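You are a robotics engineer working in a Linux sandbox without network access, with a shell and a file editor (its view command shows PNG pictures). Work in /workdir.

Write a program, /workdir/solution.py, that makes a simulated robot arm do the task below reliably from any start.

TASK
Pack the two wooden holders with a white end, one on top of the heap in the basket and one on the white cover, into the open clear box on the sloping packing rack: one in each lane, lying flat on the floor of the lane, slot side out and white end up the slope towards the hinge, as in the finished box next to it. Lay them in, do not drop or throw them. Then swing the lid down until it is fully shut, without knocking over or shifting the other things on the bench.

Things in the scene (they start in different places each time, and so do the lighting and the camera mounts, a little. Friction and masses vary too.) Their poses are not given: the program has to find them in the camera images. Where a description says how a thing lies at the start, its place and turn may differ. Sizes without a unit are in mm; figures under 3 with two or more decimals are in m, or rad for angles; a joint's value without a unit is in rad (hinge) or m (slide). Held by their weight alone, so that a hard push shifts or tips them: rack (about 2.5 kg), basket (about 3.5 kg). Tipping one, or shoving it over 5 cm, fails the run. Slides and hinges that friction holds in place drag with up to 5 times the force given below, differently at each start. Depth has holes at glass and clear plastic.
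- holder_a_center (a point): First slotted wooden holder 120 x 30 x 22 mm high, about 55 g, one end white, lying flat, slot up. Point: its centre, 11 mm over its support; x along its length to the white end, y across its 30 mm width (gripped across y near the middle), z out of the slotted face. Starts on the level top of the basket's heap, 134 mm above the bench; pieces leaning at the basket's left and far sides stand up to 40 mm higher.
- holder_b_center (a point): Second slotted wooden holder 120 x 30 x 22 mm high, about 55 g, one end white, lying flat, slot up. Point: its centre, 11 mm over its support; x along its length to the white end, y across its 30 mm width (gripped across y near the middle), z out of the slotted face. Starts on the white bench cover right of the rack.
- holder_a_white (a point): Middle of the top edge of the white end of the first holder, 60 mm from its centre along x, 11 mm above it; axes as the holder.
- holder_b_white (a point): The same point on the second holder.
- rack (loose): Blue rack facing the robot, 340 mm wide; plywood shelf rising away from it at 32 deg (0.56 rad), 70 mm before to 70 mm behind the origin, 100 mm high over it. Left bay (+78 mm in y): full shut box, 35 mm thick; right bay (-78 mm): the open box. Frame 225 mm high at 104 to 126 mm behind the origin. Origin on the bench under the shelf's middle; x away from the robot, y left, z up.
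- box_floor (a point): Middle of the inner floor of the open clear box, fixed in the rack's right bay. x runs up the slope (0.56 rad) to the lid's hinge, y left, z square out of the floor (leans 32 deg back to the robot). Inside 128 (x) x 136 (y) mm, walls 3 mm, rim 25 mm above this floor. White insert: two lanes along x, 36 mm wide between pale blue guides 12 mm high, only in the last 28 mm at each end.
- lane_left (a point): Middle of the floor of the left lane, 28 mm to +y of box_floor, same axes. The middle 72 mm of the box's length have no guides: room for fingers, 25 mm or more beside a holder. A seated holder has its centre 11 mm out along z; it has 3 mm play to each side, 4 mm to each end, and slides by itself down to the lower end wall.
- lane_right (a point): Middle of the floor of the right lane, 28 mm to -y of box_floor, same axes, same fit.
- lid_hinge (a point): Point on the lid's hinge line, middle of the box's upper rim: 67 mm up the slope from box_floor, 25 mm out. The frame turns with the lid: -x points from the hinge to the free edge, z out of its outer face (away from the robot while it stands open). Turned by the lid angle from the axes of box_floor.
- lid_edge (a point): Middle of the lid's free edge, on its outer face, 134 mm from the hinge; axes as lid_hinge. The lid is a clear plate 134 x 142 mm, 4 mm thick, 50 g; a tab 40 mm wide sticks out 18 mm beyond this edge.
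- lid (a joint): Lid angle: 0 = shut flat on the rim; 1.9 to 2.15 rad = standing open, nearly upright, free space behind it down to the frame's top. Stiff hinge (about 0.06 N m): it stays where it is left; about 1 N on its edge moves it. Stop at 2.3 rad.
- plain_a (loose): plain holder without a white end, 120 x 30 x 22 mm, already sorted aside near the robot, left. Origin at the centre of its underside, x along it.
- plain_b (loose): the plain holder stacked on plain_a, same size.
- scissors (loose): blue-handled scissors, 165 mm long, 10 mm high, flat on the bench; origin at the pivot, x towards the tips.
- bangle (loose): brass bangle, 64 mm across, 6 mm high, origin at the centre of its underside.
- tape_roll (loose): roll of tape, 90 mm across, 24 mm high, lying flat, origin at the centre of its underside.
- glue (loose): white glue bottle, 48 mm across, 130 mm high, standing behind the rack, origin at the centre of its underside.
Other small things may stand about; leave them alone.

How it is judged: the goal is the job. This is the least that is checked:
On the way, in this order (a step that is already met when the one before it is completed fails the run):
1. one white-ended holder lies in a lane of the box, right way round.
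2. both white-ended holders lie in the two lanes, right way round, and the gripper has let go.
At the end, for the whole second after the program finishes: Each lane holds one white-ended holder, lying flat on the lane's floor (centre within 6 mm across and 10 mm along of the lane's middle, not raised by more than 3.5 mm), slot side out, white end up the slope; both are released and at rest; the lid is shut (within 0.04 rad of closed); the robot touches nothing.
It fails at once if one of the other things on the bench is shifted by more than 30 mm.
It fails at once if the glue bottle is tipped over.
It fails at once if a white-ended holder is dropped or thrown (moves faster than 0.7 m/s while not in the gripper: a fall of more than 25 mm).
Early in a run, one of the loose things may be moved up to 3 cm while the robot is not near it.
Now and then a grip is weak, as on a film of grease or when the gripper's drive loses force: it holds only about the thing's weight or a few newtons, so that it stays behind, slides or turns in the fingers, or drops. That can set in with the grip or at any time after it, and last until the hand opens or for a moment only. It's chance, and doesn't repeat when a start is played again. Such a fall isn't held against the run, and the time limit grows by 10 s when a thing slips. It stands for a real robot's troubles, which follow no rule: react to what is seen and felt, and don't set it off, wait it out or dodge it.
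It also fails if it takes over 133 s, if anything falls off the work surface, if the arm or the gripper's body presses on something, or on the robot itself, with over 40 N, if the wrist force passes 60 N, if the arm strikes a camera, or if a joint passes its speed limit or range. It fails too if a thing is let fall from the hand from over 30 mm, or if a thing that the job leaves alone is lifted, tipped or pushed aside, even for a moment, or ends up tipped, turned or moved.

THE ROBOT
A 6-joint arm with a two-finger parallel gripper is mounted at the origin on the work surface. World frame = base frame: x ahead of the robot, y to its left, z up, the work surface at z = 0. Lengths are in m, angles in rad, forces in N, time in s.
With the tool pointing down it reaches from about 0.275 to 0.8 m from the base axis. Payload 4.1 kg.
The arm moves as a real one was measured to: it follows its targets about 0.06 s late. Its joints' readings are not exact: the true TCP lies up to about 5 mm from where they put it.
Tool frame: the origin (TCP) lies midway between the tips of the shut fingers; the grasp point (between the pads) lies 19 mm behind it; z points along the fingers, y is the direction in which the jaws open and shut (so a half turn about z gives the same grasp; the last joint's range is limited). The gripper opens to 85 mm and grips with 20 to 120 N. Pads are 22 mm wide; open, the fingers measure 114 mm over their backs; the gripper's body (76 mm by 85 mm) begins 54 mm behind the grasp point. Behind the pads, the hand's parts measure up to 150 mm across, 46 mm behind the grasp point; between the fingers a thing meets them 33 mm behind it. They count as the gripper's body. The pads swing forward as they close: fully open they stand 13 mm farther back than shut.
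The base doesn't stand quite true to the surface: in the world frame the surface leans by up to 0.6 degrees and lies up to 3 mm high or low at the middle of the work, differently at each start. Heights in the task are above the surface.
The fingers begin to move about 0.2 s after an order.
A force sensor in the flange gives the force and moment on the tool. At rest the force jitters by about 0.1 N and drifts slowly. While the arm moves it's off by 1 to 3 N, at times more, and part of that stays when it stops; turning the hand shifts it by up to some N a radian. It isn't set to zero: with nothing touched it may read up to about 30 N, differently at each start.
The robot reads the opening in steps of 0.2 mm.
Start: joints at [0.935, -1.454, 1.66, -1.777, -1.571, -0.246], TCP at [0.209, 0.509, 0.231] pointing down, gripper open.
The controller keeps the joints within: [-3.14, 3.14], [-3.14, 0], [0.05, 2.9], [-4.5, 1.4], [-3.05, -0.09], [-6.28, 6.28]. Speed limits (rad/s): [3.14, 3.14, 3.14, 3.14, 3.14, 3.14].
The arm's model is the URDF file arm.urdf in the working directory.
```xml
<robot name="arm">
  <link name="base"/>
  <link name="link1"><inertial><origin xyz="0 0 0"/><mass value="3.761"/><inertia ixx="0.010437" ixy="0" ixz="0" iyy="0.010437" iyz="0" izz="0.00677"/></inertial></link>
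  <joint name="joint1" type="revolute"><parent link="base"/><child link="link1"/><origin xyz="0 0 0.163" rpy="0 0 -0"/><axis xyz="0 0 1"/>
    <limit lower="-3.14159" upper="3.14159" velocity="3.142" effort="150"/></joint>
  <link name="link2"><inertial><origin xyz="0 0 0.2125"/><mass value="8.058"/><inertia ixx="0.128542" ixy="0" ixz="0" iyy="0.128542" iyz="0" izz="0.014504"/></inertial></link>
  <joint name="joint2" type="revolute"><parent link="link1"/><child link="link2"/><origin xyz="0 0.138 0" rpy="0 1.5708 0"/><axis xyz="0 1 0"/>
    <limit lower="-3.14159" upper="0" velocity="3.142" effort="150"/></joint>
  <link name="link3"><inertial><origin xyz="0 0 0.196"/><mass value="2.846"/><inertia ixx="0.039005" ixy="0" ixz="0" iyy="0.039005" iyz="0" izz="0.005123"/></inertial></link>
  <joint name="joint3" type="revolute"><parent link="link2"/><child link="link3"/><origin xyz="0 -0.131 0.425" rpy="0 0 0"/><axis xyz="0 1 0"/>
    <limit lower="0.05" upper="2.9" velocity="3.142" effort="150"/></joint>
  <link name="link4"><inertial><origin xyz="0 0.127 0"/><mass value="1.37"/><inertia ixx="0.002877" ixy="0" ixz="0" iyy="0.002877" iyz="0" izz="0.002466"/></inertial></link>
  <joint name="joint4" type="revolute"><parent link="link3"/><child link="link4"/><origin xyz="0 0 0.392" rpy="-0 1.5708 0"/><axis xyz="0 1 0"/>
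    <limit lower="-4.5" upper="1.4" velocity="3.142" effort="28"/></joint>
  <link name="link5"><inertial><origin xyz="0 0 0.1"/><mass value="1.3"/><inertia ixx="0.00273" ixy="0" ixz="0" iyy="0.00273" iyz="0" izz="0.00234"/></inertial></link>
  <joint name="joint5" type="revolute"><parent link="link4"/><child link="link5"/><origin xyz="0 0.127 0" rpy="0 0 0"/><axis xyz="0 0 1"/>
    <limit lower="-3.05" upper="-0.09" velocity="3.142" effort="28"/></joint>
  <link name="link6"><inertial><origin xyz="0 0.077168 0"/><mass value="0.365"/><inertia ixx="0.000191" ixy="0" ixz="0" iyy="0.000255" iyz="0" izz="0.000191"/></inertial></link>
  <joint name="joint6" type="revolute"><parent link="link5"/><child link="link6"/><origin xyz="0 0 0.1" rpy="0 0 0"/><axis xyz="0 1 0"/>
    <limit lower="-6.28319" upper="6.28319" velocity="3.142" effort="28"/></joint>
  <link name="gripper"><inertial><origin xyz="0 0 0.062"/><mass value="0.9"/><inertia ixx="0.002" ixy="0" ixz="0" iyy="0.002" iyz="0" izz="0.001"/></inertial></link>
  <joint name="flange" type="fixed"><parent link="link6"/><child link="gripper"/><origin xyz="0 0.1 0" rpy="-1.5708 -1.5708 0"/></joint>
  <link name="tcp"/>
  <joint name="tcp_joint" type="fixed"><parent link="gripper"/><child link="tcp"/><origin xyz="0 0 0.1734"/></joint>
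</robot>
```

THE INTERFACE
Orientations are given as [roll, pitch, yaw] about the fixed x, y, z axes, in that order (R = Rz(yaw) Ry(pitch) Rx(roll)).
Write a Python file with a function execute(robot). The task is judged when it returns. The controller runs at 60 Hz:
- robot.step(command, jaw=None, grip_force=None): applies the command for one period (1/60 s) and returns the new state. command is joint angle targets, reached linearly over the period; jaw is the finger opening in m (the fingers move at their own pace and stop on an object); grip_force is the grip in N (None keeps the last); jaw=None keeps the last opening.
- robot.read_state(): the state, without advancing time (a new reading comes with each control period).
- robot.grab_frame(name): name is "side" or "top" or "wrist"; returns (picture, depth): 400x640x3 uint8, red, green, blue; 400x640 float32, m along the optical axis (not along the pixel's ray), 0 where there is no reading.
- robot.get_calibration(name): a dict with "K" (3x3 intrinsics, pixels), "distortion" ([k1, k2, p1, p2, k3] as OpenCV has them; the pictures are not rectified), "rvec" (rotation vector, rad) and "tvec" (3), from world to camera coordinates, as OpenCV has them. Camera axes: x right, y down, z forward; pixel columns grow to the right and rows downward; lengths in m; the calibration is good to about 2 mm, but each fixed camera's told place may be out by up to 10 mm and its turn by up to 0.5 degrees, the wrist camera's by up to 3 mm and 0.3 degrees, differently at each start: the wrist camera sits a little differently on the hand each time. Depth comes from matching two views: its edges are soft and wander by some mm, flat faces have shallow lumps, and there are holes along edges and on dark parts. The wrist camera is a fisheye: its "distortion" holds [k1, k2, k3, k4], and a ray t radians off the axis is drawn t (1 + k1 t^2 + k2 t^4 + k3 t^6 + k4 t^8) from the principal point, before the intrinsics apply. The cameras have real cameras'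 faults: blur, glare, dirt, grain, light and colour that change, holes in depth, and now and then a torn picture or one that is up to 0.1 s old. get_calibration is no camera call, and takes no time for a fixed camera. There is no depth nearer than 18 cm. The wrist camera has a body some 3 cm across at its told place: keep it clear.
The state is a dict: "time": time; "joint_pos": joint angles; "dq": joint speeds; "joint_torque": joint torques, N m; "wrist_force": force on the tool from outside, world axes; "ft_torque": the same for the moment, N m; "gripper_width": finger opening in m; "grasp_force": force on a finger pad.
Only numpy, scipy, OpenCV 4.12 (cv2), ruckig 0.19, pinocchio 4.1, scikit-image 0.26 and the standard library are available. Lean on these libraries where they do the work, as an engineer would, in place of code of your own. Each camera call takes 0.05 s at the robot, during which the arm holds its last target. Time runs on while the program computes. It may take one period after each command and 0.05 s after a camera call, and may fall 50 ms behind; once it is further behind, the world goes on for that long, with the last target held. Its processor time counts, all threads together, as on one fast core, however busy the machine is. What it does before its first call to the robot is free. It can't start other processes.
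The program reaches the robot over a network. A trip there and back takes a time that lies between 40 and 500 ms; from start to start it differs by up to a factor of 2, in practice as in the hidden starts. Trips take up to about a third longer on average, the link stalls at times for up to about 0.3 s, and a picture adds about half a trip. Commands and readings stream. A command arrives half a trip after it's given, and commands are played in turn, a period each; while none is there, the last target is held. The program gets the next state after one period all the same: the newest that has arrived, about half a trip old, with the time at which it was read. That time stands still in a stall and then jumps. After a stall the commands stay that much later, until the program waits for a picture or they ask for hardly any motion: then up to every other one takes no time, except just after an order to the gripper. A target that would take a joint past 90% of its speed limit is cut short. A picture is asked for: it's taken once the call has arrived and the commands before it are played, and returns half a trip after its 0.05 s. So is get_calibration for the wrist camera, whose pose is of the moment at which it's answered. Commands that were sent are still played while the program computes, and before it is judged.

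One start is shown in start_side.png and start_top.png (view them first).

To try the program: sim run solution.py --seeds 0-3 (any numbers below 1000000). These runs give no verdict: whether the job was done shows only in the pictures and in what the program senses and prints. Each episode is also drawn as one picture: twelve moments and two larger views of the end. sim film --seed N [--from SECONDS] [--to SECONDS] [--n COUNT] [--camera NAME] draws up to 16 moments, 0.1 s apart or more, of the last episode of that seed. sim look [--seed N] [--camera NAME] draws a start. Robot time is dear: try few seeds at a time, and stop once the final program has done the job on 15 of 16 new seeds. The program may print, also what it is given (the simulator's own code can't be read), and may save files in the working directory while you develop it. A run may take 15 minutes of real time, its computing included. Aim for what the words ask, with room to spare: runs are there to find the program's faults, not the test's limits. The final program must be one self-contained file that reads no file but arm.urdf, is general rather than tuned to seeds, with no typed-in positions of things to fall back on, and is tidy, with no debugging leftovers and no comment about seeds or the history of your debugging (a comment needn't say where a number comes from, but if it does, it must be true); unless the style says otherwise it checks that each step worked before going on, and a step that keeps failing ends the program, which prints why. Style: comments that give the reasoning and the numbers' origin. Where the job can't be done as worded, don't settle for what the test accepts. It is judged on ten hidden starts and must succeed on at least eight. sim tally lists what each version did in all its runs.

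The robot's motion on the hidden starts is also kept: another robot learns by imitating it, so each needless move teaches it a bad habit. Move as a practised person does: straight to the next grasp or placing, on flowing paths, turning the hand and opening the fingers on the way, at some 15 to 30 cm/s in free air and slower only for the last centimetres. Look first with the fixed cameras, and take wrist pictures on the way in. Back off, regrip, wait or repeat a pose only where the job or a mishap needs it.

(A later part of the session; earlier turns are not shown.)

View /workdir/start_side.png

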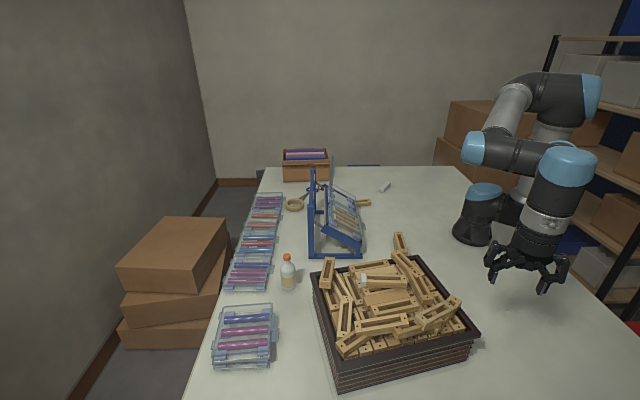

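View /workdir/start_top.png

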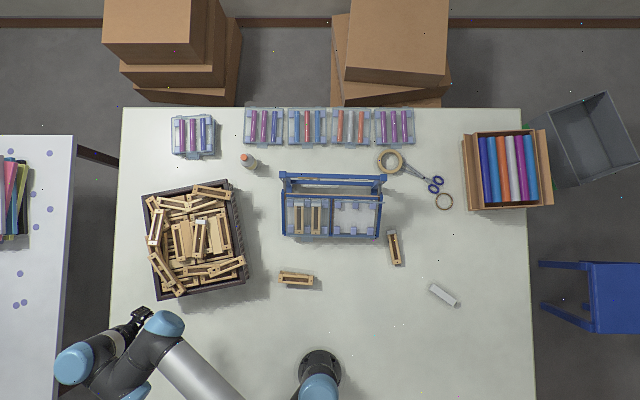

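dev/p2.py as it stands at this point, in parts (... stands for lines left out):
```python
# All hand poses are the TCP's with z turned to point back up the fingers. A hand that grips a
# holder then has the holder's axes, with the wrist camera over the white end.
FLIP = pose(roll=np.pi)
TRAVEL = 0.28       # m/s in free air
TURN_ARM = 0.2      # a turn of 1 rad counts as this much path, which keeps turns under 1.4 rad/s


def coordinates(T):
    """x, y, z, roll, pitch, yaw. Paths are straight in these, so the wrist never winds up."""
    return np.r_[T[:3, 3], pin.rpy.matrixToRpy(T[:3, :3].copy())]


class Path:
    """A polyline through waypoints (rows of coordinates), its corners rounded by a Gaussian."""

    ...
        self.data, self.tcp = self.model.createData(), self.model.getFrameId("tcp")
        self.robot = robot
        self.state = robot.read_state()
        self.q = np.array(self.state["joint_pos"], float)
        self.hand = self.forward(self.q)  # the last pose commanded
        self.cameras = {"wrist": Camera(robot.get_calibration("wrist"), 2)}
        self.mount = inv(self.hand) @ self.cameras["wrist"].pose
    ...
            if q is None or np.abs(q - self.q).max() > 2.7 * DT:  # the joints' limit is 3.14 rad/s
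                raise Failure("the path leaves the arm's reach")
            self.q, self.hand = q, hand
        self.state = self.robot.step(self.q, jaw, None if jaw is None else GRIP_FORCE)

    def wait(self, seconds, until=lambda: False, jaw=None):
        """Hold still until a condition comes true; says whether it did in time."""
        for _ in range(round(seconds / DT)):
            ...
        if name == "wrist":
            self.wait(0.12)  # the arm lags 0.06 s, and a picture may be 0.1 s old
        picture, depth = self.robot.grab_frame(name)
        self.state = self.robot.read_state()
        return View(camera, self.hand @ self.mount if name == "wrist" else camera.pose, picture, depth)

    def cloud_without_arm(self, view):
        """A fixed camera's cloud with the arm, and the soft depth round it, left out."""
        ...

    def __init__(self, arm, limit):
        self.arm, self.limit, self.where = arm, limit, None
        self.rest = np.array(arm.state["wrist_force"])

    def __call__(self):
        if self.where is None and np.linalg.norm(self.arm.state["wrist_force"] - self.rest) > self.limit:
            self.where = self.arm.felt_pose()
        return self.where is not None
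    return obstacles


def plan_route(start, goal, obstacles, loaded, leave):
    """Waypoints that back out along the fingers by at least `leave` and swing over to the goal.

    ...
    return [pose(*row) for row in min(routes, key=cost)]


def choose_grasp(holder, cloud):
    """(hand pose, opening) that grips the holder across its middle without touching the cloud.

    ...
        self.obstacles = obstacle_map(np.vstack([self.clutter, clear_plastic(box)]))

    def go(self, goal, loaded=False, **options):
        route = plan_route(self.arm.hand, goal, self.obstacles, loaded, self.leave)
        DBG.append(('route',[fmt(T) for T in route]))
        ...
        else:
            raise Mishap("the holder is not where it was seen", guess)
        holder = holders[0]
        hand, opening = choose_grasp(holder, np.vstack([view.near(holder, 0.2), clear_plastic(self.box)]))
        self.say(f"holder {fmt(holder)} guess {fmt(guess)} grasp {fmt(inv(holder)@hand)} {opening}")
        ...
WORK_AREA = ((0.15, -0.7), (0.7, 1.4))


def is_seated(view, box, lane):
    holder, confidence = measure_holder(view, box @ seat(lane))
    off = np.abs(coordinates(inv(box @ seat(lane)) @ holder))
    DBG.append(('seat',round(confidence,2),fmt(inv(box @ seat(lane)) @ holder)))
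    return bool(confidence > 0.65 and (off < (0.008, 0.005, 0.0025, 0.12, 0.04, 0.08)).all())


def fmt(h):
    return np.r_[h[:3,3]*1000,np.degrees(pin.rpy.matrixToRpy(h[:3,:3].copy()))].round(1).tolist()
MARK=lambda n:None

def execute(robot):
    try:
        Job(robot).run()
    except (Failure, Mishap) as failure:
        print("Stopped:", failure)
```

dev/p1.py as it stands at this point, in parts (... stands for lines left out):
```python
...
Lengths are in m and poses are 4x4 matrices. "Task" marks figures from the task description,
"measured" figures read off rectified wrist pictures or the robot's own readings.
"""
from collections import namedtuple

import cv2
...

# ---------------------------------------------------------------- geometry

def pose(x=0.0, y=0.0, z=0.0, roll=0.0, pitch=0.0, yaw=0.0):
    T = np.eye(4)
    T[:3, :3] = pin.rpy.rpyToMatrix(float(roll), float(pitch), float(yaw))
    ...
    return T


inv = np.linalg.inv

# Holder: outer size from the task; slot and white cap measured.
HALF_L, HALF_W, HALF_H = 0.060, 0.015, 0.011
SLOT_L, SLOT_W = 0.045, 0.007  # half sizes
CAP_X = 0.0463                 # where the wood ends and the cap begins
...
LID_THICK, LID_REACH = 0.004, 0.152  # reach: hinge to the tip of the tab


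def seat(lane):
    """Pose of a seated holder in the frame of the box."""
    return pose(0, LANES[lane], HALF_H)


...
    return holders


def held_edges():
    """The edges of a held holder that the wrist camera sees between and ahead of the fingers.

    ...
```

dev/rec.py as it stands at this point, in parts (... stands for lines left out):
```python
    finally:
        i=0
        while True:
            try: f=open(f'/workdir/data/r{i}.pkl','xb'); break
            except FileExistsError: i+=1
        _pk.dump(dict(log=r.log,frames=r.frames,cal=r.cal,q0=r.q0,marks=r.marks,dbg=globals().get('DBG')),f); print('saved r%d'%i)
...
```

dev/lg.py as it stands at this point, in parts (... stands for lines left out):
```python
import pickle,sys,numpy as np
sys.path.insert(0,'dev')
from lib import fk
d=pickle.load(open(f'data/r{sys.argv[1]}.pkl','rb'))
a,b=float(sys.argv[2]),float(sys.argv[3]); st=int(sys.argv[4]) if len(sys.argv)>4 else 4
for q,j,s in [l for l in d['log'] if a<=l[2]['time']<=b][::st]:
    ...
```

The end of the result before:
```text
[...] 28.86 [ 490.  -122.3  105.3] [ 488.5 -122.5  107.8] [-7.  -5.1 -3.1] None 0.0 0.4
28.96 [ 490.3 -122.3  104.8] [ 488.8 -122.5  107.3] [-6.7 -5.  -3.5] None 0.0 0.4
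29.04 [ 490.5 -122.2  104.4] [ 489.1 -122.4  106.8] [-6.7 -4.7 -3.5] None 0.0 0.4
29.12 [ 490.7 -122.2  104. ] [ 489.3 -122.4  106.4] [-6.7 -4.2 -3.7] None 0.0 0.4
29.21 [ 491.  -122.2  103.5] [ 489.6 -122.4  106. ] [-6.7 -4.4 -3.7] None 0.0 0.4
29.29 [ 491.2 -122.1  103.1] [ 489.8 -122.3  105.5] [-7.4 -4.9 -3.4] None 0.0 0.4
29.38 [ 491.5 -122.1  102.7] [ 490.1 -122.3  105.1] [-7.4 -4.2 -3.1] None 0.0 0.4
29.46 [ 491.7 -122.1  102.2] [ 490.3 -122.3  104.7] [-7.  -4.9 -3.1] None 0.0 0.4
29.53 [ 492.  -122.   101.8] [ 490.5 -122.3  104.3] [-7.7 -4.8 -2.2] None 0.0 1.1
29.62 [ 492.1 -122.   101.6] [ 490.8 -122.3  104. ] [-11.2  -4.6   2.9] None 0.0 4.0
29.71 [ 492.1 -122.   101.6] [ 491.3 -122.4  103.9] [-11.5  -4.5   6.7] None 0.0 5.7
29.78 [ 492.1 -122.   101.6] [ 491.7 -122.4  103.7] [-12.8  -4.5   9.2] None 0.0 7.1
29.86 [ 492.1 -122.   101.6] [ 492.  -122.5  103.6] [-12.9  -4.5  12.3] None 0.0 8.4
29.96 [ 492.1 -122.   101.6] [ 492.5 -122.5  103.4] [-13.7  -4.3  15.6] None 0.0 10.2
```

```bash
cd /workdir; python3 - <<'E'
import re
a=open('dev/p1.py').read(); b=open('dev/p2.py').read()
a=a.replace("DBG=[]\n",""); b=b[:b.index('def choose_grasp')]
s=a+b
s=''.join(l for l in s.splitlines(True) if 'DBG' not in l)
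s=s.replace("from collections import namedtuple","from collections import deque")
s=s.replace('''        self.q = np.array(self.state["joint_pos"], float)
''','''        self.forces = deque([self.state["wrist_force"]], maxlen=5)
        self.q = np.array(self.state["joint_pos"], float)
''').replace('''None if jaw is None else GRIP_FORCE)
''','''None if jaw is None else GRIP_FORCE)
        self.forces.append(self.state["wrist_force"])
''').replace('''        self.state = self.robot.read_state()
        return View''','''        self.state = self.robot.read_state()
        self.forces.extend([self.state["wrist_force"]] * self.forces.maxlen)
        return View''').replace('''self.rest = np.array(arm.state["wrist_force"])''','''self.rest = np.median(arm.forces, axis=0)''').replace('''np.linalg.norm(self.arm.state["wrist_force"] - self.rest) > self.limit:''','''np.linalg.norm(np.median(self.arm.forces, axis=0) - self.rest) > self.limit:''')
s=s.replace('''TRAVEL = 0.28 ''','''GRIP_FORCE = 25.0   # N; holds many times the holder's weight, yet lets it slip before a jam does harm
TRAVEL = 0.28 ''')
s=s.replace('''def held_edges():''','''def is_seated(view, box, lane):
    """A holder lies flat in the lane, white end up. The bounds are a little inside the task's."""
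    holder, confidence = measure_holder(view, box @ seat(lane))
    off = np.abs(coordinates(inv(box @ seat(lane)) @ holder))
    return bool(confidence > 0.65 and (off < (0.008, 0.005, 0.0025, 0.12, 0.04, 0.08)).all())


def is_clear(view, box, lane):
    """Nothing lies in the lane or across it, as far as it can be seen."""
    local = apply(inv(box @ pose(0, LANES[lane], 0.033)), view.cloud)
    return within(local, 0.056, 0.012, 0.026).sum() < 25


def held_edges():''')
i=s.index('def coordinates'); j=s.index('class Path')
co=s[i:j]; s=s[:i]+s[j:]
s=s.replace('def grid(',co+'def grid(',1)
s=s.replace("\n\n\ninv = np.linalg.inv\n\n","\n\n\n").replace("def pose(x=0.0","inv = np.linalg.inv\n\n\ndef pose(x=0.0")
s+='''def collisions(hand, opening, cloud):
    """How many points of the cloud lie in the hand or in its way straight down (sizes: task)."""
    p = apply(inv(hand), cloud)
    z = p[:, 2]
    fingers = within(p, 0.014, opening / 2 + 0.016) & (z > 0)
    linkage = within(p, 0.024, 0.075) & (z > 0.05)
    body = within(p, 0.043, 0.048) & (z > 0.066)
    camera = within(p - (0.071, 0.017, 0), 0.019, 0.019) & (z > 0.123)
    return (fingers | linkage | body | camera).sum()


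def choose_grasp(holder, cloud):
    """(hand pose, opening) that grips the holder across its middle and touches least of the cloud.

    The first choice puts the fingertips 4 mm over the support, with 10 mm to spare each side.
    Neighbours may call for a narrower opening, a shifted or shallower grip, or a half turn.
    """
    cloud = cloud[~within(apply(inv(holder), cloud), HALF_L + 0.004, HALF_W + 0.004, 0.02)]
    x, y, z, roll, pitch, yaw = coordinates(holder)
    if abs(roll) < 0.07:  # as much as the depth can be wrong across so narrow a face
        holder = pose(x, y, z, 0, pitch, yaw)
    tried = []
    for turn, height, shift, opening in product((0, np.pi), (0.004, 0.009, 0.013), (0, -0.01, 0.01),
                                                (OPEN, NARROW)):
        hand = holder @ pose(shift, 0, height - HALF_H, yaw=turn)
        tried.append((collisions(hand, opening, cloud), hand, opening))
        if tried[-1][0] <= 6:  # a few stray depth readings
            break
    return min(tried, key=lambda t: t[0])[1:]


def bare_spot(view, bench, obstacles, near, taken):
    """Middle of a patch of bare bench in easy reach, roomy and not far from `near`."""
    cell = 0.005
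    xs, ys = (np.arange(c, c + n, cell) for c, n in zip(*WORK_AREA))
    points = apply(bench, grid(xs, ys)).reshape(len(xs), len(ys), 3)
    light, yellow = (cv2.medianBlur(f, 3) for f in cv2.split(view.sample(points)))
    # Flat things such as the scissors show only by their colour.
    bare = ((np.abs(obstacles.at(points) - points[..., 2]) < 0.02) & (np.abs(yellow) < 0.12 * light)
            & (cv2.morphologyEx(light, cv2.MORPH_BLACKHAT, np.ones((7, 7))) < 0.15 * light))
    for T in taken:
        bare &= np.linalg.norm(points - T[:3, 3], axis=-1) > HALF_L
    room = ndimage.distance_transform_edt(np.pad(bare, 1))[1:-1, 1:-1] * cell
    room[np.abs(np.hypot(points[..., 0], points[..., 1]) - 0.5) > 0.15] = 0
    merit = 20 * np.minimum(room, 0.1) - np.linalg.norm(points - near[:3, 3], axis=-1)
    best = np.unravel_index(merit.argmax(), merit.shape)
    if room[best] < 0.075:
        raise Failure("there is no room on the bench to put a holder down")
    return points[best]


# ---------------------------------------------------------------- the job

HOLDER_LOOK = pose(-0.03, 0, 0.09)  # the whole holder shows ahead of the fingers, with depth
BOX_LOOK = pose(-0.035, 0, 0.075)   # likewise the guides; 50 mm over the rim and clear of the lid
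BACK_OUT = 0.07                     # straight part of a retreat, before its corner is rounded
MAX_MISHAPS = 6


class Mishap(Exception):
    """A step went wrong; a holder may be lying loose near the pose `where`."""

    def __init__(self, why, where):
        super().__init__(why)
        self.where = where


class Job:
    def __init__(self, robot):
        self.arm = Arm(robot)
        self.home = self.arm.hand     # from here the arm hides nothing from the fixed cameras
        self.loose = []               # rough poses of the holders still to pack, in order
        self.seated = [False, False]  # per lane
        self.box_measured = False     # by the wrist camera
        self.leave = 0.0              # how far the next route must first back straight out

    def say(self, text):
        print(f"{self.arm.state['time']:5.1f} s  {text}")

    def holding(self):
        return self.arm.state["gripper_width"] > 0.018  # less than a holder's smallest side

    def go(self, goal, loaded=False, **options):
        """Travel through free air; with a holder in the hand, stop if it is lost."""
        route = plan_route(self.arm.hand, goal, self.obstacles, loaded, self.leave)
        self.leave = 0.0
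        return self.arm.move(route, stop=lambda: loaded and not self.holding(), **options)

    def set_box(self, box):
        self.box, self.plastic = box, clear_plastic(box)
        self.obstacles = obstacle_map(np.vstack([self.clutter, self.plastic]))

    def survey(self):
        """Find the rack and both holders with the fixed cameras."""
        rack, found = None, {}
        for name in ("top", "side", "top", "top"):  # the later ones only after glare or a torn picture
            view = self.arm.look(name)
            bench = find_bench(view)
            if name == "top" and rack is None:
                self.top, self.bench, self.clutter = view, bench, self.arm.cloud_without_arm(view)
                rack = find_rack(view, bench, self.clutter)
            slots = spot_slots(view, *WORK_AREA)
            for place, support in (("heap", 0.134), ("bench", 0.0)):  # heights from the task
                level = [T for T in slots if abs((inv(bench) @ T)[2, 3] - support - HALF_H) < 0.022]
                if place not in found:
                    found.update({place: T for T in find_holders(view, level, 1)})
            if rack is not None and len(found) == 2:
                self.set_box(rack @ BOX_IN_RACK)
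                self.loose = [found["heap"], found["bench"]]  # the hand starts next to the basket
                return
        raise Failure("the fixed cameras do not show " + ("the rack" if rack is None else "both holders"))

    def strays(self, view, where, reach):
        """Holders around a pose that are neither seated nor already waiting their turn."""
        known = [(self.box @ seat(lane), 0.012) for lane in (0, 1) if self.seated[lane]]
        known += [(T, 0.05) for T in self.loose]
        slots = [T for T in spot_slots(view, where[:2, 3] - reach, (2 * reach, 2 * reach))
                 if all(np.linalg.norm((T - other)[:2, 3]) > gap for other, gap in known)]
        return find_holders(view, slots, 1)

    def search(self, where):
        """Find a lost holder: from where the hand is, then from above the place, then from afar."""
        above = pose(*where[:2, 3] - (0.04, 0), max(self.obstacles.at(where[:3, 3]), 0) + 0.16)
        for goal, cameras in ((None, ("wrist", "top")), (above, ("wrist",)), (self.home, ("top", "side"))):
            if goal is not None:
                self.go(goal, jaw=OPEN, jaw_at=0.04)
            for name in cameras:
                found = self.strays(self.arm.look(name), where, 0.25 if name == "wrist" else 0.4)
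                if found:
                    return found[0]
        raise Failure("a holder is lost: no camera shows it lying slot up")

    def pick(self, guess):
        """Grip the holder near the guess; returns its pose in the hand."""
        arm = self.arm
        self.go(guess @ HOLDER_LOOK, jaw=OPEN, jaw_at=0.04)
        for _ in range(2):
            view = arm.look("wrist")
            found = self.strays(view, guess, 0.13)
            if found:
                break
        else:
            raise Mishap("the holder is not where it was seen", guess)
        holder = found[0]
        hand, opening = choose_grasp(holder, np.vstack([view.near(holder, 0.2), self.plastic]))
        arm.step(jaw=opening)
        touch = Touch(arm, 12.0)
        # The fingers start 0.2 s after their order, so it goes out just before the hand is there.
        arm.move([hand @ pose(z=0.06), hand], 0.2, 0.01, finish=(0.012, 0.06), jaw=0.0, jaw_at=-0.001, stop=touch)
        self.leave = BACK_OUT
        if touch.where is None and self.gripped():
            x, _, z, _, pitch, yaw = coordinates(inv(hand) @ holder)
            return pose(x, 0, z, pitch=pitch, yaw=np.pi * round(yaw / np.pi))  # centred and squared by the pads
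        arm.wait(0.35, jaw=opening)
        self.loose.insert(0, holder)
        raise Mishap("the grip did not take hold" if touch.where is None else "the fingers met something", holder)

    def gripped(self):
        """Wait for the fingers to close; True if they have the holder's width and their full force."""
        arm = self.arm
        arm.wait(1.5, lambda: arm.state["gripper_width"] < 2 * HALF_W + 0.001)
        firm = arm.wait(0.25, lambda: arm.state["grasp_force"] > 0.6 * GRIP_FORCE)
        return firm and abs(arm.state["gripper_width"] - 2 * HALF_W) < 0.004

    def look_at_box(self):
        """Measure the box anew and see which lanes are done."""
        for _ in range(3):
            view = self.arm.look("wrist")
            box = find_box(view, self.box)
            if box is not None:
                self.set_box(box)
                self.box_measured = True
            if self.box_measured:  # if a stray holder hides the guides, the last measurement stands
                self.seated = [is_seated(view, self.box, lane) for lane in (0, 1)]
                return view
        raise Failure("the wrist camera does not show the box")

    def place(self, hold):
        """Carry the gripped holder to a free lane and lay it in."""
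        arm = self.arm
        if hold[0, 0] < 0:
            self.put_down(hold, "it could only be gripped the wrong way round")
        picked, lane = arm.hand @ hold, self.seated.index(False)
        if not self.go(self.box @ pose(y=LANES[lane]) @ BOX_LOOK, loaded=True):
            if np.linalg.norm((arm.felt_pose() - picked)[:3, 3]) < BACK_OUT:
                self.loose.insert(0, picked)
                raise Mishap("the holder stayed behind", picked)
            raise Mishap("the holder slipped from the fingers", arm.felt_pose())
        for _ in range(3):
            view = self.look_at_box()
            if not self.holding():
                raise Mishap("the holder slipped from the fingers", arm.hand)
            free = [n for n in (lane, 1 - lane) if not self.seated[n] and is_clear(view, self.box, n)]
            if not free:
                self.put_down(hold, "the other holder is in the way", first=False)
            seen = held_pose(view, arm.hand, hold)
            if seen is None:
                continue
            hold, lane = seen, free[0]
            hand = self.box @ seat(lane) @ inv(hold)
            x, _, z = (inv(self.box) @ hand)[:3, 3]
            if abs(x) > GUIDE_X[0] - 0.014 or z < 0.001 or collisions(hand, NARROW, self.plastic):
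                break  # the fingers would land on a guide or the floor, or the hand on the lid
            if self.lower_into(hand):
                self.seated[lane] = True
                self.say(f"laid a holder in the {('left', 'right')[lane]} lane")
                return
            self.say("the holder caught on its way in")
            self.go(self.box @ pose(y=LANES[lane]) @ BOX_LOOK, loaded=True)
        self.put_down(hold, "the holder has moved in the fingers")

    def lower_into(self, hand):
        """Lower the holder square to the box's floor and let go; False if it caught on something.

        The force reading comes some 0.4 s late and contact builds about 7 N per mm (measured),
        so the camera, not the force, says where the floor is. The force only guards the move.
        """
        arm = self.arm
        touch = Touch(arm, 8.0)
        arm.move([self.box @ pose(z=0.05) @ inv(self.box) @ hand, hand], 0.15, 0.007, finish=(RIM + 0.003, 0.04),
                 stop=lambda: touch() or not self.holding())
        arm.wait(0.8, lambda: touch() or arm.caught_up())
        self.leave = BACK_OUT
        if not self.holding():
            raise Mishap("the holder slipped from the fingers", self.box)
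        if touch.where is not None and (inv(hand) @ touch.where)[2, 3] > 0.004:
            return False
        if not arm.wait(0.3, jaw=NARROW) and touch.where is not None:
            self.say("firm touch")
        return True

    def put_down(self, hold, why, first=True):
        """Lay the held holder on bare bench to be gripped afresh, first or after the other one."""
        arm = self.arm
        self.say(f"putting the holder down: {why}")
        spot = pose(*bare_spot(self.top, self.bench, self.obstacles, arm.hand, self.loose), yaw=heading(arm.hand))
        if not self.go(spot @ pose(z=0.09), loaded=True):
            raise Mishap("the holder slipped from the fingers", arm.felt_pose())
        bench = find_bench(arm.look("wrist"))
        hand = spot @ pose(z=0.005 - (inv(bench) @ spot)[2, 3])
        # If the holder has turned in the fingers, the bench turns it level again with little force.
        arm.move([hand], 0.1, finish=(0.04, 0.03), stop=Touch(arm, 12.0))
        arm.wait(0.35, jaw=OPEN)
        self.leave = BACK_OUT
        holder = hand @ pose(hold[0, 3], 0, 0.006, yaw=heading(hold))
        self.loose.insert(0 if first else len(self.loose), holder)
        raise Mishap("a holder has to be gripped again", self.box)

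    def inspect(self):
        """Back out to where both lanes are in sight, on the way up to the lid, and check them."""
        self.go(self.box @ BOX_LOOK @ pose(0.015, 0, 0.02), rounding=0.015)
        if not self.box_measured:
            self.look_at_box()
        for _ in range(2):  # a second picture only if the first leaves doubt
            view = self.arm.look("wrist")
            self.seated = [is_seated(view, self.box, lane) for lane in (0, 1)]
            if sum(self.seated) + len(self.loose) >= 2:
                break

    def shut_lid(self):
        """Reach over the lid with shut fingers, draw it round its hinge and press it home."""
        arm = self.arm
        hinge = self.box @ HINGE
        upright = pose(*hinge[:3, 3], yaw=heading(self.box))

        def pushing(angle):
            """The leading edge of the 22 mm wide fingertips is on the lid, 16 mm in from its edge.

            The hand hangs straight while the lid is steep, then leans with it to end square on it.
            """
            lid = hinge @ pose(pitch=angle)
            hand = upright @ pose(pitch=-SLOPE * np.clip((1.5 - angle) / 1.3, 0, 1))
            hand[:3, 3] = apply(lid, (-0.118, 0, LID_THICK + 0.011 * abs(hand[:3, 0] @ lid[:3, 2])))
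            return hand

        # At 1.9 to 2.15 rad the tab's tip stands from 34 mm before to 7 mm behind the hinge, and
        # the frame begins 63 mm behind it. This arch clears them all without measuring the angle.
        over = [upright @ pose(-0.07, 0, LID_REACH + 0.03, pitch=-0.15),
                upright @ pose(0.04, 0, LID_REACH + 0.035), upright @ pose(0.04, 0, 0.118)]
        # The camera's mount leaves 3 mm of doubt about the rim's height, so the swing ends
        # 2 mm short and the rest is done by feel, slowly enough for the late force reading.
        arm.move(over + [pushing(a) for a in np.linspace(2.15, 0.017, 22)], 0.22, 0.012, finish=(0.02, 0.05), jaw=0.0)
        shut, height = pushing(0), np.inf
        for _ in range(2):
            touch = Touch(arm, 6.0)
            if not arm.wait(0.25, touch):
                # Straight down, which presses the rack on the bench more than it pushes it away.
                arm.move([pose(z=-0.008) @ pushing(0.017)], 0.005, stop=touch)
                arm.wait(0.5, touch)
            if touch.where is not None:
                height = (inv(shut) @ touch.where)[2, 3]
            if height < 0.004:
                break
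        arm.move([arm.hand @ pose(z=0.07)])
        if height >= 0.004:
            raise Failure("the lid did not come to a stop on the rim")
        self.say(f"lid shut: felt the rim {1000 * height:+.1f} mm from where it was seen")

    def run(self):
        self.survey()
        mishaps = 0
        while True:
            try:
                if self.loose:
                    self.place(self.pick(self.loose.pop(0)))
                    continue
                self.inspect()
                if all(self.seated):
                    break
                raise Mishap("a holder does not lie right in its lane", self.box)
            except Mishap as mishap:
                self.say(str(mishap))
                mishaps += 1
                if mishaps > MAX_MISHAPS:
                    raise Failure(f"too many mishaps; the last: {mishap}") from None
                self.recover(mishap.where)
        self.shut_lid()

    def recover(self, where):
        """Account for both holders again after a mishap."""
        missing = sum(self.seated) + len(self.loose) < 2
        if missing and within(apply(inv(self.box), where[:3, 3]), 0.1, 0.1):
            self.inspect()  # it may have fallen into its lane
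        if sum(self.seated) + len(self.loose) < 2:
            self.loose.insert(0, self.search(where))


def execute(robot):
    try:
        Job(robot).run()
    except Failure as failure:
        print("Stopped:", failure)
'''
s=s.replace("from collections import deque\n","from collections import deque\nfrom itertools import product\n")
s=s.replace('''TRAVEL = 0.28 ''','''OPEN = 0.050        # jaw opening for a grasp: 10 mm to spare on each side of a holder
NARROW = 0.038      # in a lane: the fingers' backs stay 4 mm or more off the wall and the neighbour
TRAVEL = 0.28 ''')
s=s.replace('''

def seat(lane):''','''
WORK_AREA = ((0.15, -0.7), (0.7, 1.4))  # corner and size of the part of the bench within reach


def seat(lane):''')
open('solution.py','w').write(s)
E
cat > dev/rec.py <<'E'

import pickle as _pk
DBG=[]
def fmt(h):
    return None if h is None else np.r_[h[:3,3]*1000,np.degrees(pin.rpy.matrixToRpy(h[:3,:3].copy()))].round(1).tolist()
def _wrap(name,show):
    f=globals()[name]
    def g(*a,**k):
        r=f(*a,**k); DBG.append((_R.st['time'],name,show(r,*a))); return r
    globals()[name]=g
_wrap('measure_holder',lambda r,*a:(fmt(r[0]),round(r[1],2)))
_wrap('find_box',lambda r,*a:(fmt(r),fmt(a[1])))
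_wrap('fit_edges',lambda r,*a:(len(a[2]),round(float(r[1]),2)))
_wrap('held_pose',lambda r,*a:(fmt(r),fmt(a[2])))
_wrap('choose_grasp',lambda r,*a:(fmt(inv(a[0])@r[0]),r[1],int(collisions(r[0],r[1],a[1][~within(apply(inv(a[0]),a[1]),.064,.019,.02)]))))
_wrap('is_seated',lambda r,v,b,l:(l,r,fmt(inv(b@seat(l))@np.array(_last[0]))))
_wrap('is_clear',lambda r,v,b,l:(l,bool(r)))
_wrap('plan_route',lambda r,*a:[fmt(T)[:3] for T in r])
_mh=measure_holder; _last=[None]
def measure_holder(*a):
    r=_mh(*a); _last[0]=r[0]; return r
class _Rec:
    def __init__(s,r): s.r=r; s.log=[]; s.frames=[]; s.cal={}; s.q=None; s.st=None
    def step(s,q,jaw=None,grip_force=None):
        q,jaw,grip_force=FAULT(s,q,jaw,grip_force)
        s.st=s.r.step(q,jaw,grip_force); s.q=np.array(q); s.log.append((s.q,jaw,s.st)); return s.st
    def read_state(s):
        s.st=s.r.read_state()
        if s.q is None: s.q=np.array(s.st['joint_pos']); s.q0=s.q
        return s.st
    def get_calibration(s,n): s.cal[n]=s.r.get_calibration(n); return s.cal[n]
    def grab_frame(s,n):
        f=s.r.grab_frame(n); s.frames.append((n,f[0],f[1],s.q,s.st['time'])); return f
def FAULT(s,q,jaw,f): return q,jaw,f
_execute=execute
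def execute(robot):
    global _R
    _R=r=_Rec(robot)
    try: _execute(r)
    finally:
        i=0
        while True:
            try: f=open(f'/workdir/data/r{i}.pkl','xb'); break
            except FileExistsError: i+=1
        _pk.dump(dict(log=r.log,frames=r.frames,cal=r.cal,q0=r.q0,dbg=DBG),f); print('saved r%d'%i)
E
cat > dev/db.py <<'E'
import pickle,sys
for d in pickle.load(open(f'data/r{sys.argv[1]}.pkl','rb'))['dbg']:
    if len(sys.argv)<3 or d[1] in sys.argv[2:]: print('%.1f'%d[0],*d[1:])
E
cat solution.py dev/rec.py > dev/try.py; sim run dev/try.py --seeds 2-5
```

```text
seed 2: ran (31.15 s, 0.34 s of it while the program computed)
  peaks (forces smoothed over 0.04 s; joint_speed as a share of its limit): {'wrist_N': 27.04, 'joint_speed': 0.48}
  printed:
     11.5 s  laid a holder in the left lane
     21.6 s  laid a holder in the right lane
     29.4 s  lid shut: felt the rim +0.3 mm from where it was seen
    saved r2
seed 3: ran (34.23 s, 0.39 s of it while the program computed)
  peaks (forces smoothed over 0.04 s; joint_speed as a share of its limit): {'wrist_N': 27.27, 'joint_speed': 0.48}
  printed:
     11.2 s  laid a holder in the left lane
     16.8 s  the holder stayed behind
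     24.8 s  laid a holder in the right lane
     32.5 s  lid shut: felt the rim -0.6 mm from where it was seen
    saved r3
seed 4: ran (31.64 s, 0.35 s of it while the program computed)
  peaks (forces smoothed over 0.04 s; joint_speed as a share of its limit): {'wrist_N': 13.8, 'joint_speed': 0.48}
  printed:
     10.4 s  laid a holder in the left lane
     15.4 s  the holder stayed behind
     23.0 s  laid a holder in the right lane
     30.0 s  lid shut: felt the rim +2.7 mm from where it was seen
    saved r4
seed 5: stopped at 100.96 s: the program stopped with an error, or used up its computing time (100.96 s, 1.18 s of it while the program computed)
  peaks (forces smoothed over 0.04 s; joint_speed as a share of its limit): {'wrist_N': 5.6, 'joint_speed': 0.47}
  printed:
    Traceback (most recent call last):
      File "/workdir/dev/try.py", line 1143, in execute
        _pk.dump(dict(log=r.log,frames=r.frames,cal=r.cal,q0=r.q0,dbg=DBG),f); print('saved r%d'%i)
        ~~~~~~~~^^^^^^^^^^^^^^^^^^^^^^^^^^^^^^^^^^^^^^^^^^^^^^^^^^^^^^^^^^^^^
    OSError: [Errno 27] File too large
     11.0 s  laid a holder in the left lane
     20.7 s  laid a holder in the right lane
     23.1 s  a holder does not lie right in its lane
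     36.9 s  laid a holder in the left lane
     39.4 s  a holder does not lie right in its lane
     53.6 s  laid a holder in the left lane
     56.0 s  a holder does not lie right in its lane
     66.5 s  the holder stayed behind
     73.5 s  laid a holder in the right lane
     76.1 s  a holder does not lie right in its lane
     84.2 s  putting the holder down: the other holder is in the way
     89.1 s  a holder has to be gripped again
     98.0 s  laid a holder in the right lane
    100.8 s  a holder does not lie right in its lane
    Stopped: too many mishaps; the last: a holder does not lie right in its lane
seed 2 drawn, picture: /workdir/pics/film_23_2.png
seed 3 drawn, picture: /workdir/pics/film_23_3.png
seed 4 drawn, picture: /workdir/pics/film_23_4.png
seed 5 drawn, picture: /workdir/pics/film_23_5.png
4 run
```

View /workdir/pics/film_23_5.png

```bash
cd /workdir; wc -l solution.py; ls -la data/r*; grep -n "^def \|^class " solution.py | wc -l; python3 dev/db.py 2; python3 dev/lg.py 3 14.6 17 4
```

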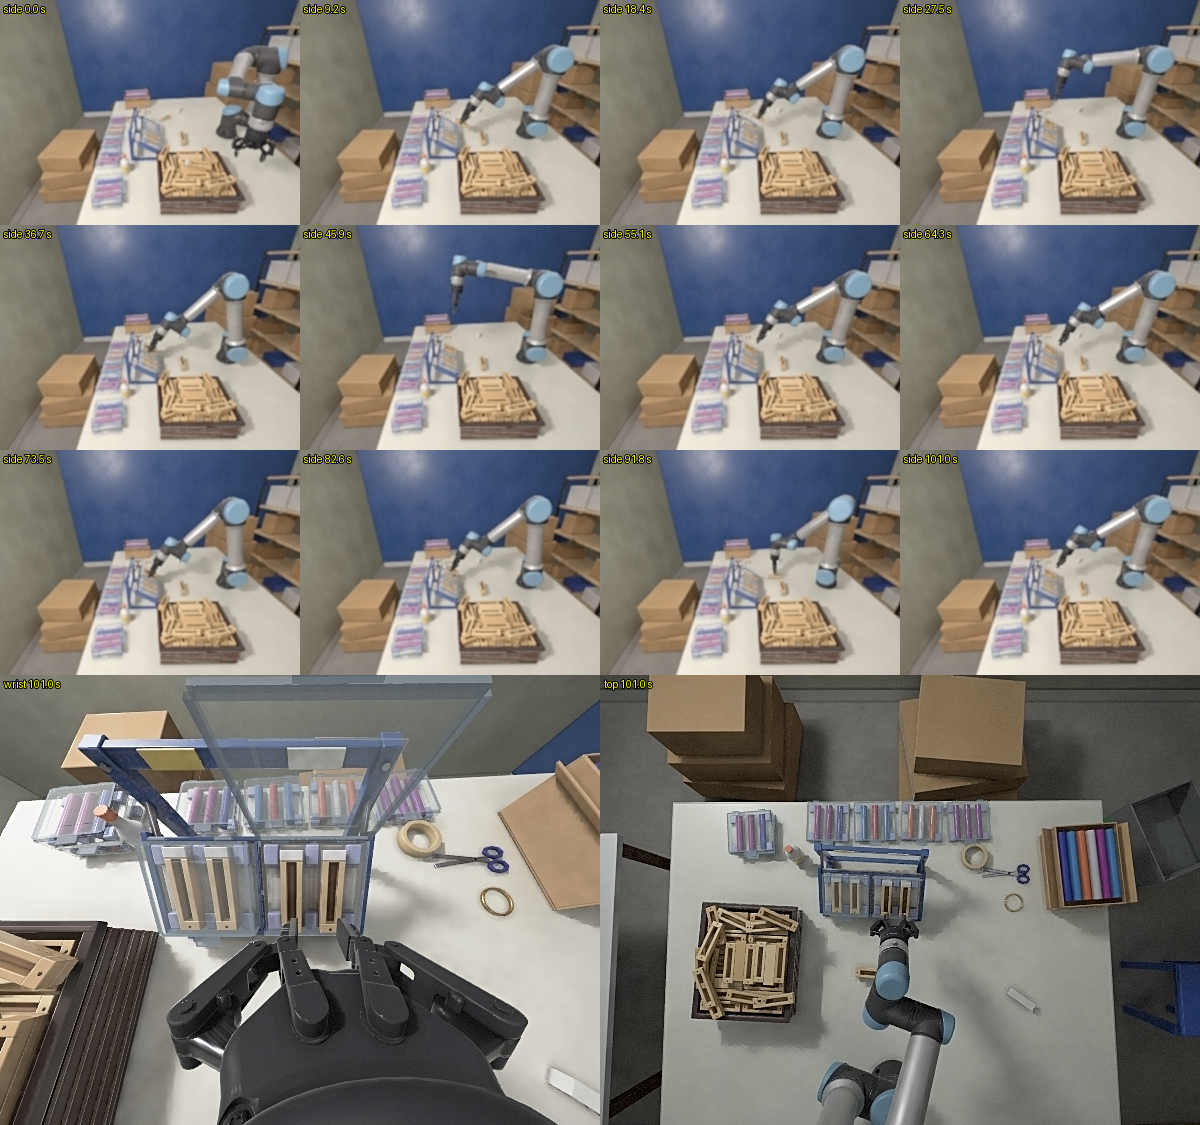

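```text
1098 solution.py
-rw-r--r-- 1 agent agent 18431610 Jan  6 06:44 data/r0.pkl
-rw-r--r-- 1 agent agent 16867860 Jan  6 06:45 data/r1.pkl
-rw-r--r-- 1 agent agent 11443081 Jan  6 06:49 data/r2.pkl
-rw-r--r-- 1 agent agent 13333595 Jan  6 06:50 data/r3.pkl
-rw-r--r-- 1 agent agent 13290728 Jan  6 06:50 data/r4.pkl
-rw-r--r-- 1 agent agent 67108864 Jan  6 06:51 data/r5.pkl
42
0.9 measure_holder ([459.6, 329.1, 153.3, 0.0, 0.0, -33.1], 0.96)
0.9 measure_holder ([503.8, -333.7, 13.7, 0.0, -0.0, 20.9], 0.94)
0.9 plan_route [[209.0, 508.7, 231.3], [434.5, 345.5, 243.3]]
4.1 measure_holder ([450.6, 328.0, 148.5, 1.3, -0.2, -32.8], 0.95)
4.1 choose_grasp ([0.0, -0.2, -7.0, -1.3, 0.0, 0.0], 0.05, 2)
5.9 plan_route [[450.4, 328.2, 211.5], [462.4, 50.3, 215.5], [539.0, -68.7, 160.0]]
9.2 fit_edges (71, 0.96)
9.2 find_box ([595.5, -107.4, 105.0, 0.1, -32.4, -7.2], [604.6, -105.0, 115.2, 0.6, -32.4, -7.6])
9.2 measure_holder ([593.1, -78.9, 114.4, 0.1, -32.4, -7.2], 0.0)
9.2 is_seated (0, False, [0.0, 0.0, 0.0, 0.0, 0.0, 0.0])
9.2 measure_holder ([598.8, -115.6, 104.2, 28.7, -31.2, -12.9], -0.0)
9.2 is_seated (1, False, [3.2, 20.3, -14.0, 25.5, 1.1, -4.9])
9.2 is_clear (0, True)
9.2 is_clear (1, True)
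9.2 fit_edges (108, 0.95)
9.2 fit_edges (108, 1.0)
9.2 held_pose ([0.0, 0.9, 6.5, 0.0, -0.0, 0.0], [-0.0, 0.0, 7.0, 0.0, -0.0, 0.0])
11.5 plan_route [[559.1, -75.6, 167.9], [434.1, -156.3, 148.7], [475.7, -344.4, 103.7]]
14.5 measure_holder ([500.3, -313.9, 10.0, 0.0, -0.2, 20.9], 0.96)
14.5 choose_grasp ([-0.0, -0.0, -7.0, -0.0, -0.0, 0.0], 0.05, 0)
16.4 plan_route [[499.9, -314.1, 113.0], [465.9, -182.8, 138.6], [522.8, -126.6, 149.5]]
19.2 fit_edges (46, 0.8)
19.2 find_box ([595.1, -108.1, 104.4, 0.2, -32.3, -7.5], [595.5, -107.4, 105.0, 0.1, -32.4, -7.2])
19.2 measure_holder ([590.5, -79.2, 112.1, 0.5, -32.6, -7.5], 0.94)
19.2 is_seated (0, True, [-2.9, 0.0, -0.2, 0.2, -0.3, 0.0])
19.2 measure_holder ([585.6, -135.1, 113.6, 0.2, -32.3, -7.5], 0.0)
19.2 is_seated (1, False, [0.0, 0.0, 0.0, 0.0, 0.0, 0.0])
19.2 is_clear (1, True)
19.2 fit_edges (108, 0.94)
19.2 fit_edges (108, 0.95)
19.2 held_pose ([0.4, 0.9, 6.9, -0.0, -0.0, -0.0], [-0.0, 0.0, 7.0, 0.0, 0.0, 0.0])
21.6 plan_route [[551.8, -131.8, 166.7], [527.9, -99.6, 174.0]]
23.3 measure_holder ([590.5, -79.2, 112.1, 0.6, -32.5, -7.5], 0.85)
23.3 is_seated (0, True, [-3.0, 0.1, -0.2, 0.3, -0.2, -0.0])
23.3 measure_holder ([584.1, -133.9, 112.5, 1.0, -32.0, -8.9], 0.88)
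23.3 is_seated (1, True, [-2.0, 1.0, -0.0, 0.0, 0.3, -1.2])
14.61 [ 433.7 -359.3   55.9] [ 411.3 -353.6   93. ] [ 1.8 -1.5  0.7] None 50.1 0.0
14.64 [ 434.8 -359.6   43.1] [ 411.3 -353.6   93. ] [ 1.2 -2.   0.6] None 50.1 0.0
14.72 [ 435.  -359.6   31.4] [ 412.3 -353.9   91.8] [ 0.4 -1.6  1.5] None 50.1 0.0
14.79 [ 435.1 -359.7   22.7] [ 414.9 -354.6   88.5] [ 0.8 -2.3  1. ] None 50.1 0.0
14.88 [ 435.1 -359.7   17.1] [ 420.9 -356.2   80.5] [ 0.8 -2.3  1.5] None 50.1 0.0
14.93 [ 435.2 -359.7   12.9] [ 426.6 -357.6   72.5] [ 0.7 -2.8  1.5] None 50.1 0.0
14.98 [ 435.2 -359.7    8.9] [ 430.6 -358.5   65. ] [ 1.9 -2.3  1.5] None 50.1 0.0
15.05 [ 435.2 -359.7    5. ] [ 434.  -359.4   53.6] [ 1.1 -4.   0.8] None 50.1 0.0
15.14 [ 435.2 -359.8    2.3] [ 435.  -359.6   36.3] [ 2.5 -1.1  1.3] 0.0 50.1 0.0
15.19 [ 435.3 -359.8    1.6] [ 434.9 -359.5   28.3] [ 2.8 -2.   0.3] 0.0 50.1 0.0
15.26 [ 435.3 -359.8    1.6] [ 434.9 -359.5   20.5] [ 1.1 -1.7 -0.6] None 50.1 0.0
15.32 [ 435.3 -359.8    1.6] [ 435.  -359.5   16. ] [ 1.  -1.9 -0.1] None 50.1 0.0
15.38 [ 435.3 -359.8    1.6] [ 435.1 -359.7   12.5] [ 2.8 -1.9  0.7] None 50.1 0.0
15.47 [ 435.3 -359.8    1.6] [ 435.2 -359.7    7.6] [ 2.2 -2.2 -0.1] None 50.1 0.0
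15.53 [ 435.3 -359.8    1.6] [ 435.2 -359.7    4. ] [ 2.5 -3.  -0.2] None 50.1 0.0
15.61 [ 435.3 -359.8    1.6] [ 435.1 -359.6    1.7] [ 1.7 -1.8 -0. ] None 50.1 0.0
15.67 [ 435.3 -359.8    1.6] [ 435.2 -359.7    1.4] [ 2.6 -2.   1. ] None 50.1 0.0
15.74 [ 435.3 -359.8    1.6] [ 435.2 -359.7    1.5] [ 2.8 -1.9  0.5] None 46.4 0.0
15.79 [ 435.3 -359.8    1.6] [ 435.2 -359.8    1.6] [ 2.5 -1.9  0.8] None 39.2 0.0
15.87 [ 435.3 -359.8    1.6] [ 435.3 -359.8    1.7] [ 3.6 -2.9  3.1] None 29.5 25.4
15.93 [ 435.3 -359.8    1.9] [ 435.3 -359.9    1.7] [ 1.9 -2.3  2.5] None 29.5 25.7
15.99 [ 435.2 -359.8    4. ] [ 435.3 -359.9    1.7] [ 2.1 -2.2  2. ] None 29.5 25.7
16.07 [ 435.2 -359.7    9.3] [ 435.3 -359.8    1.7] [ 2.3 -2.1  1.7] None 29.5 25.6
16.13 [ 435.1 -359.7   18.2] [ 435.3 -359.8    1.7] [ 2.5 -2.3  0.6] None 29.7 11.5
16.21 [ 435.  -359.6   30.6] [ 435.3 -359.8    1.6] [ 2.4 -2.5  0.8] None 29.9 1.5
16.27 [ 434.9 -359.4   46.4] [ 435.3 -359.8    1.6] [ 2.2 -2.4  0.8] None 29.9 1.1
16.33 [ 434.7 -358.8   63.9] [ 435.2 -359.7    1.7] [ 2.4 -2.4  0.4] None 29.9 1.1
16.38 [ 434.3 -357.    80.8] [ 435.2 -359.7    2.4] [ 2.1 -2.6 -0.1] None 29.9 1.0
16.48 [ 433.8 -352.6   95.2] [ 435.  -359.6    6.6] [ 1.6 -2.5 -1.4] None 29.9 0.9
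16.52 [ 433.  -344.6  105.8] [ 434.9 -359.5   11.6] [ 1.3 -3.1 -2. ] None 29.9 0.8
16.61 [ 431.8 -332.8  112.7] [ 434.8 -359.4   24.7] [ 1.6 -2.1 -0.1] None 27.1 0.0
16.67 [ 430.4 -318.4  117. ] [ 434.9 -359.5   36.3] [ 1.2 -3.5 -0.2] None 17.9 0.0
16.74 [ 429.4 -307.5  119.2] [ 434.6 -359.1   53.8] [ 2.1 -3.6 -1.4] None 5.6 0.0
16.81 [ 429.  -303.9  119.9] [ 434.6 -358.2   71.4] [ 1.6 -2.6 -1.7] None 0.0 0.0
16.88 [ 428.9 -304.1  119.8] [ 434.3 -355.5   87.6] [ 2.7 -1.4 -1.1] None 0.0 0.0
16.92 [ 428.2 -305.6  119. ] [ 433.9 -352.3   96. ] [ 1.7 -1.3  1.1] None 0.0 0.0
```

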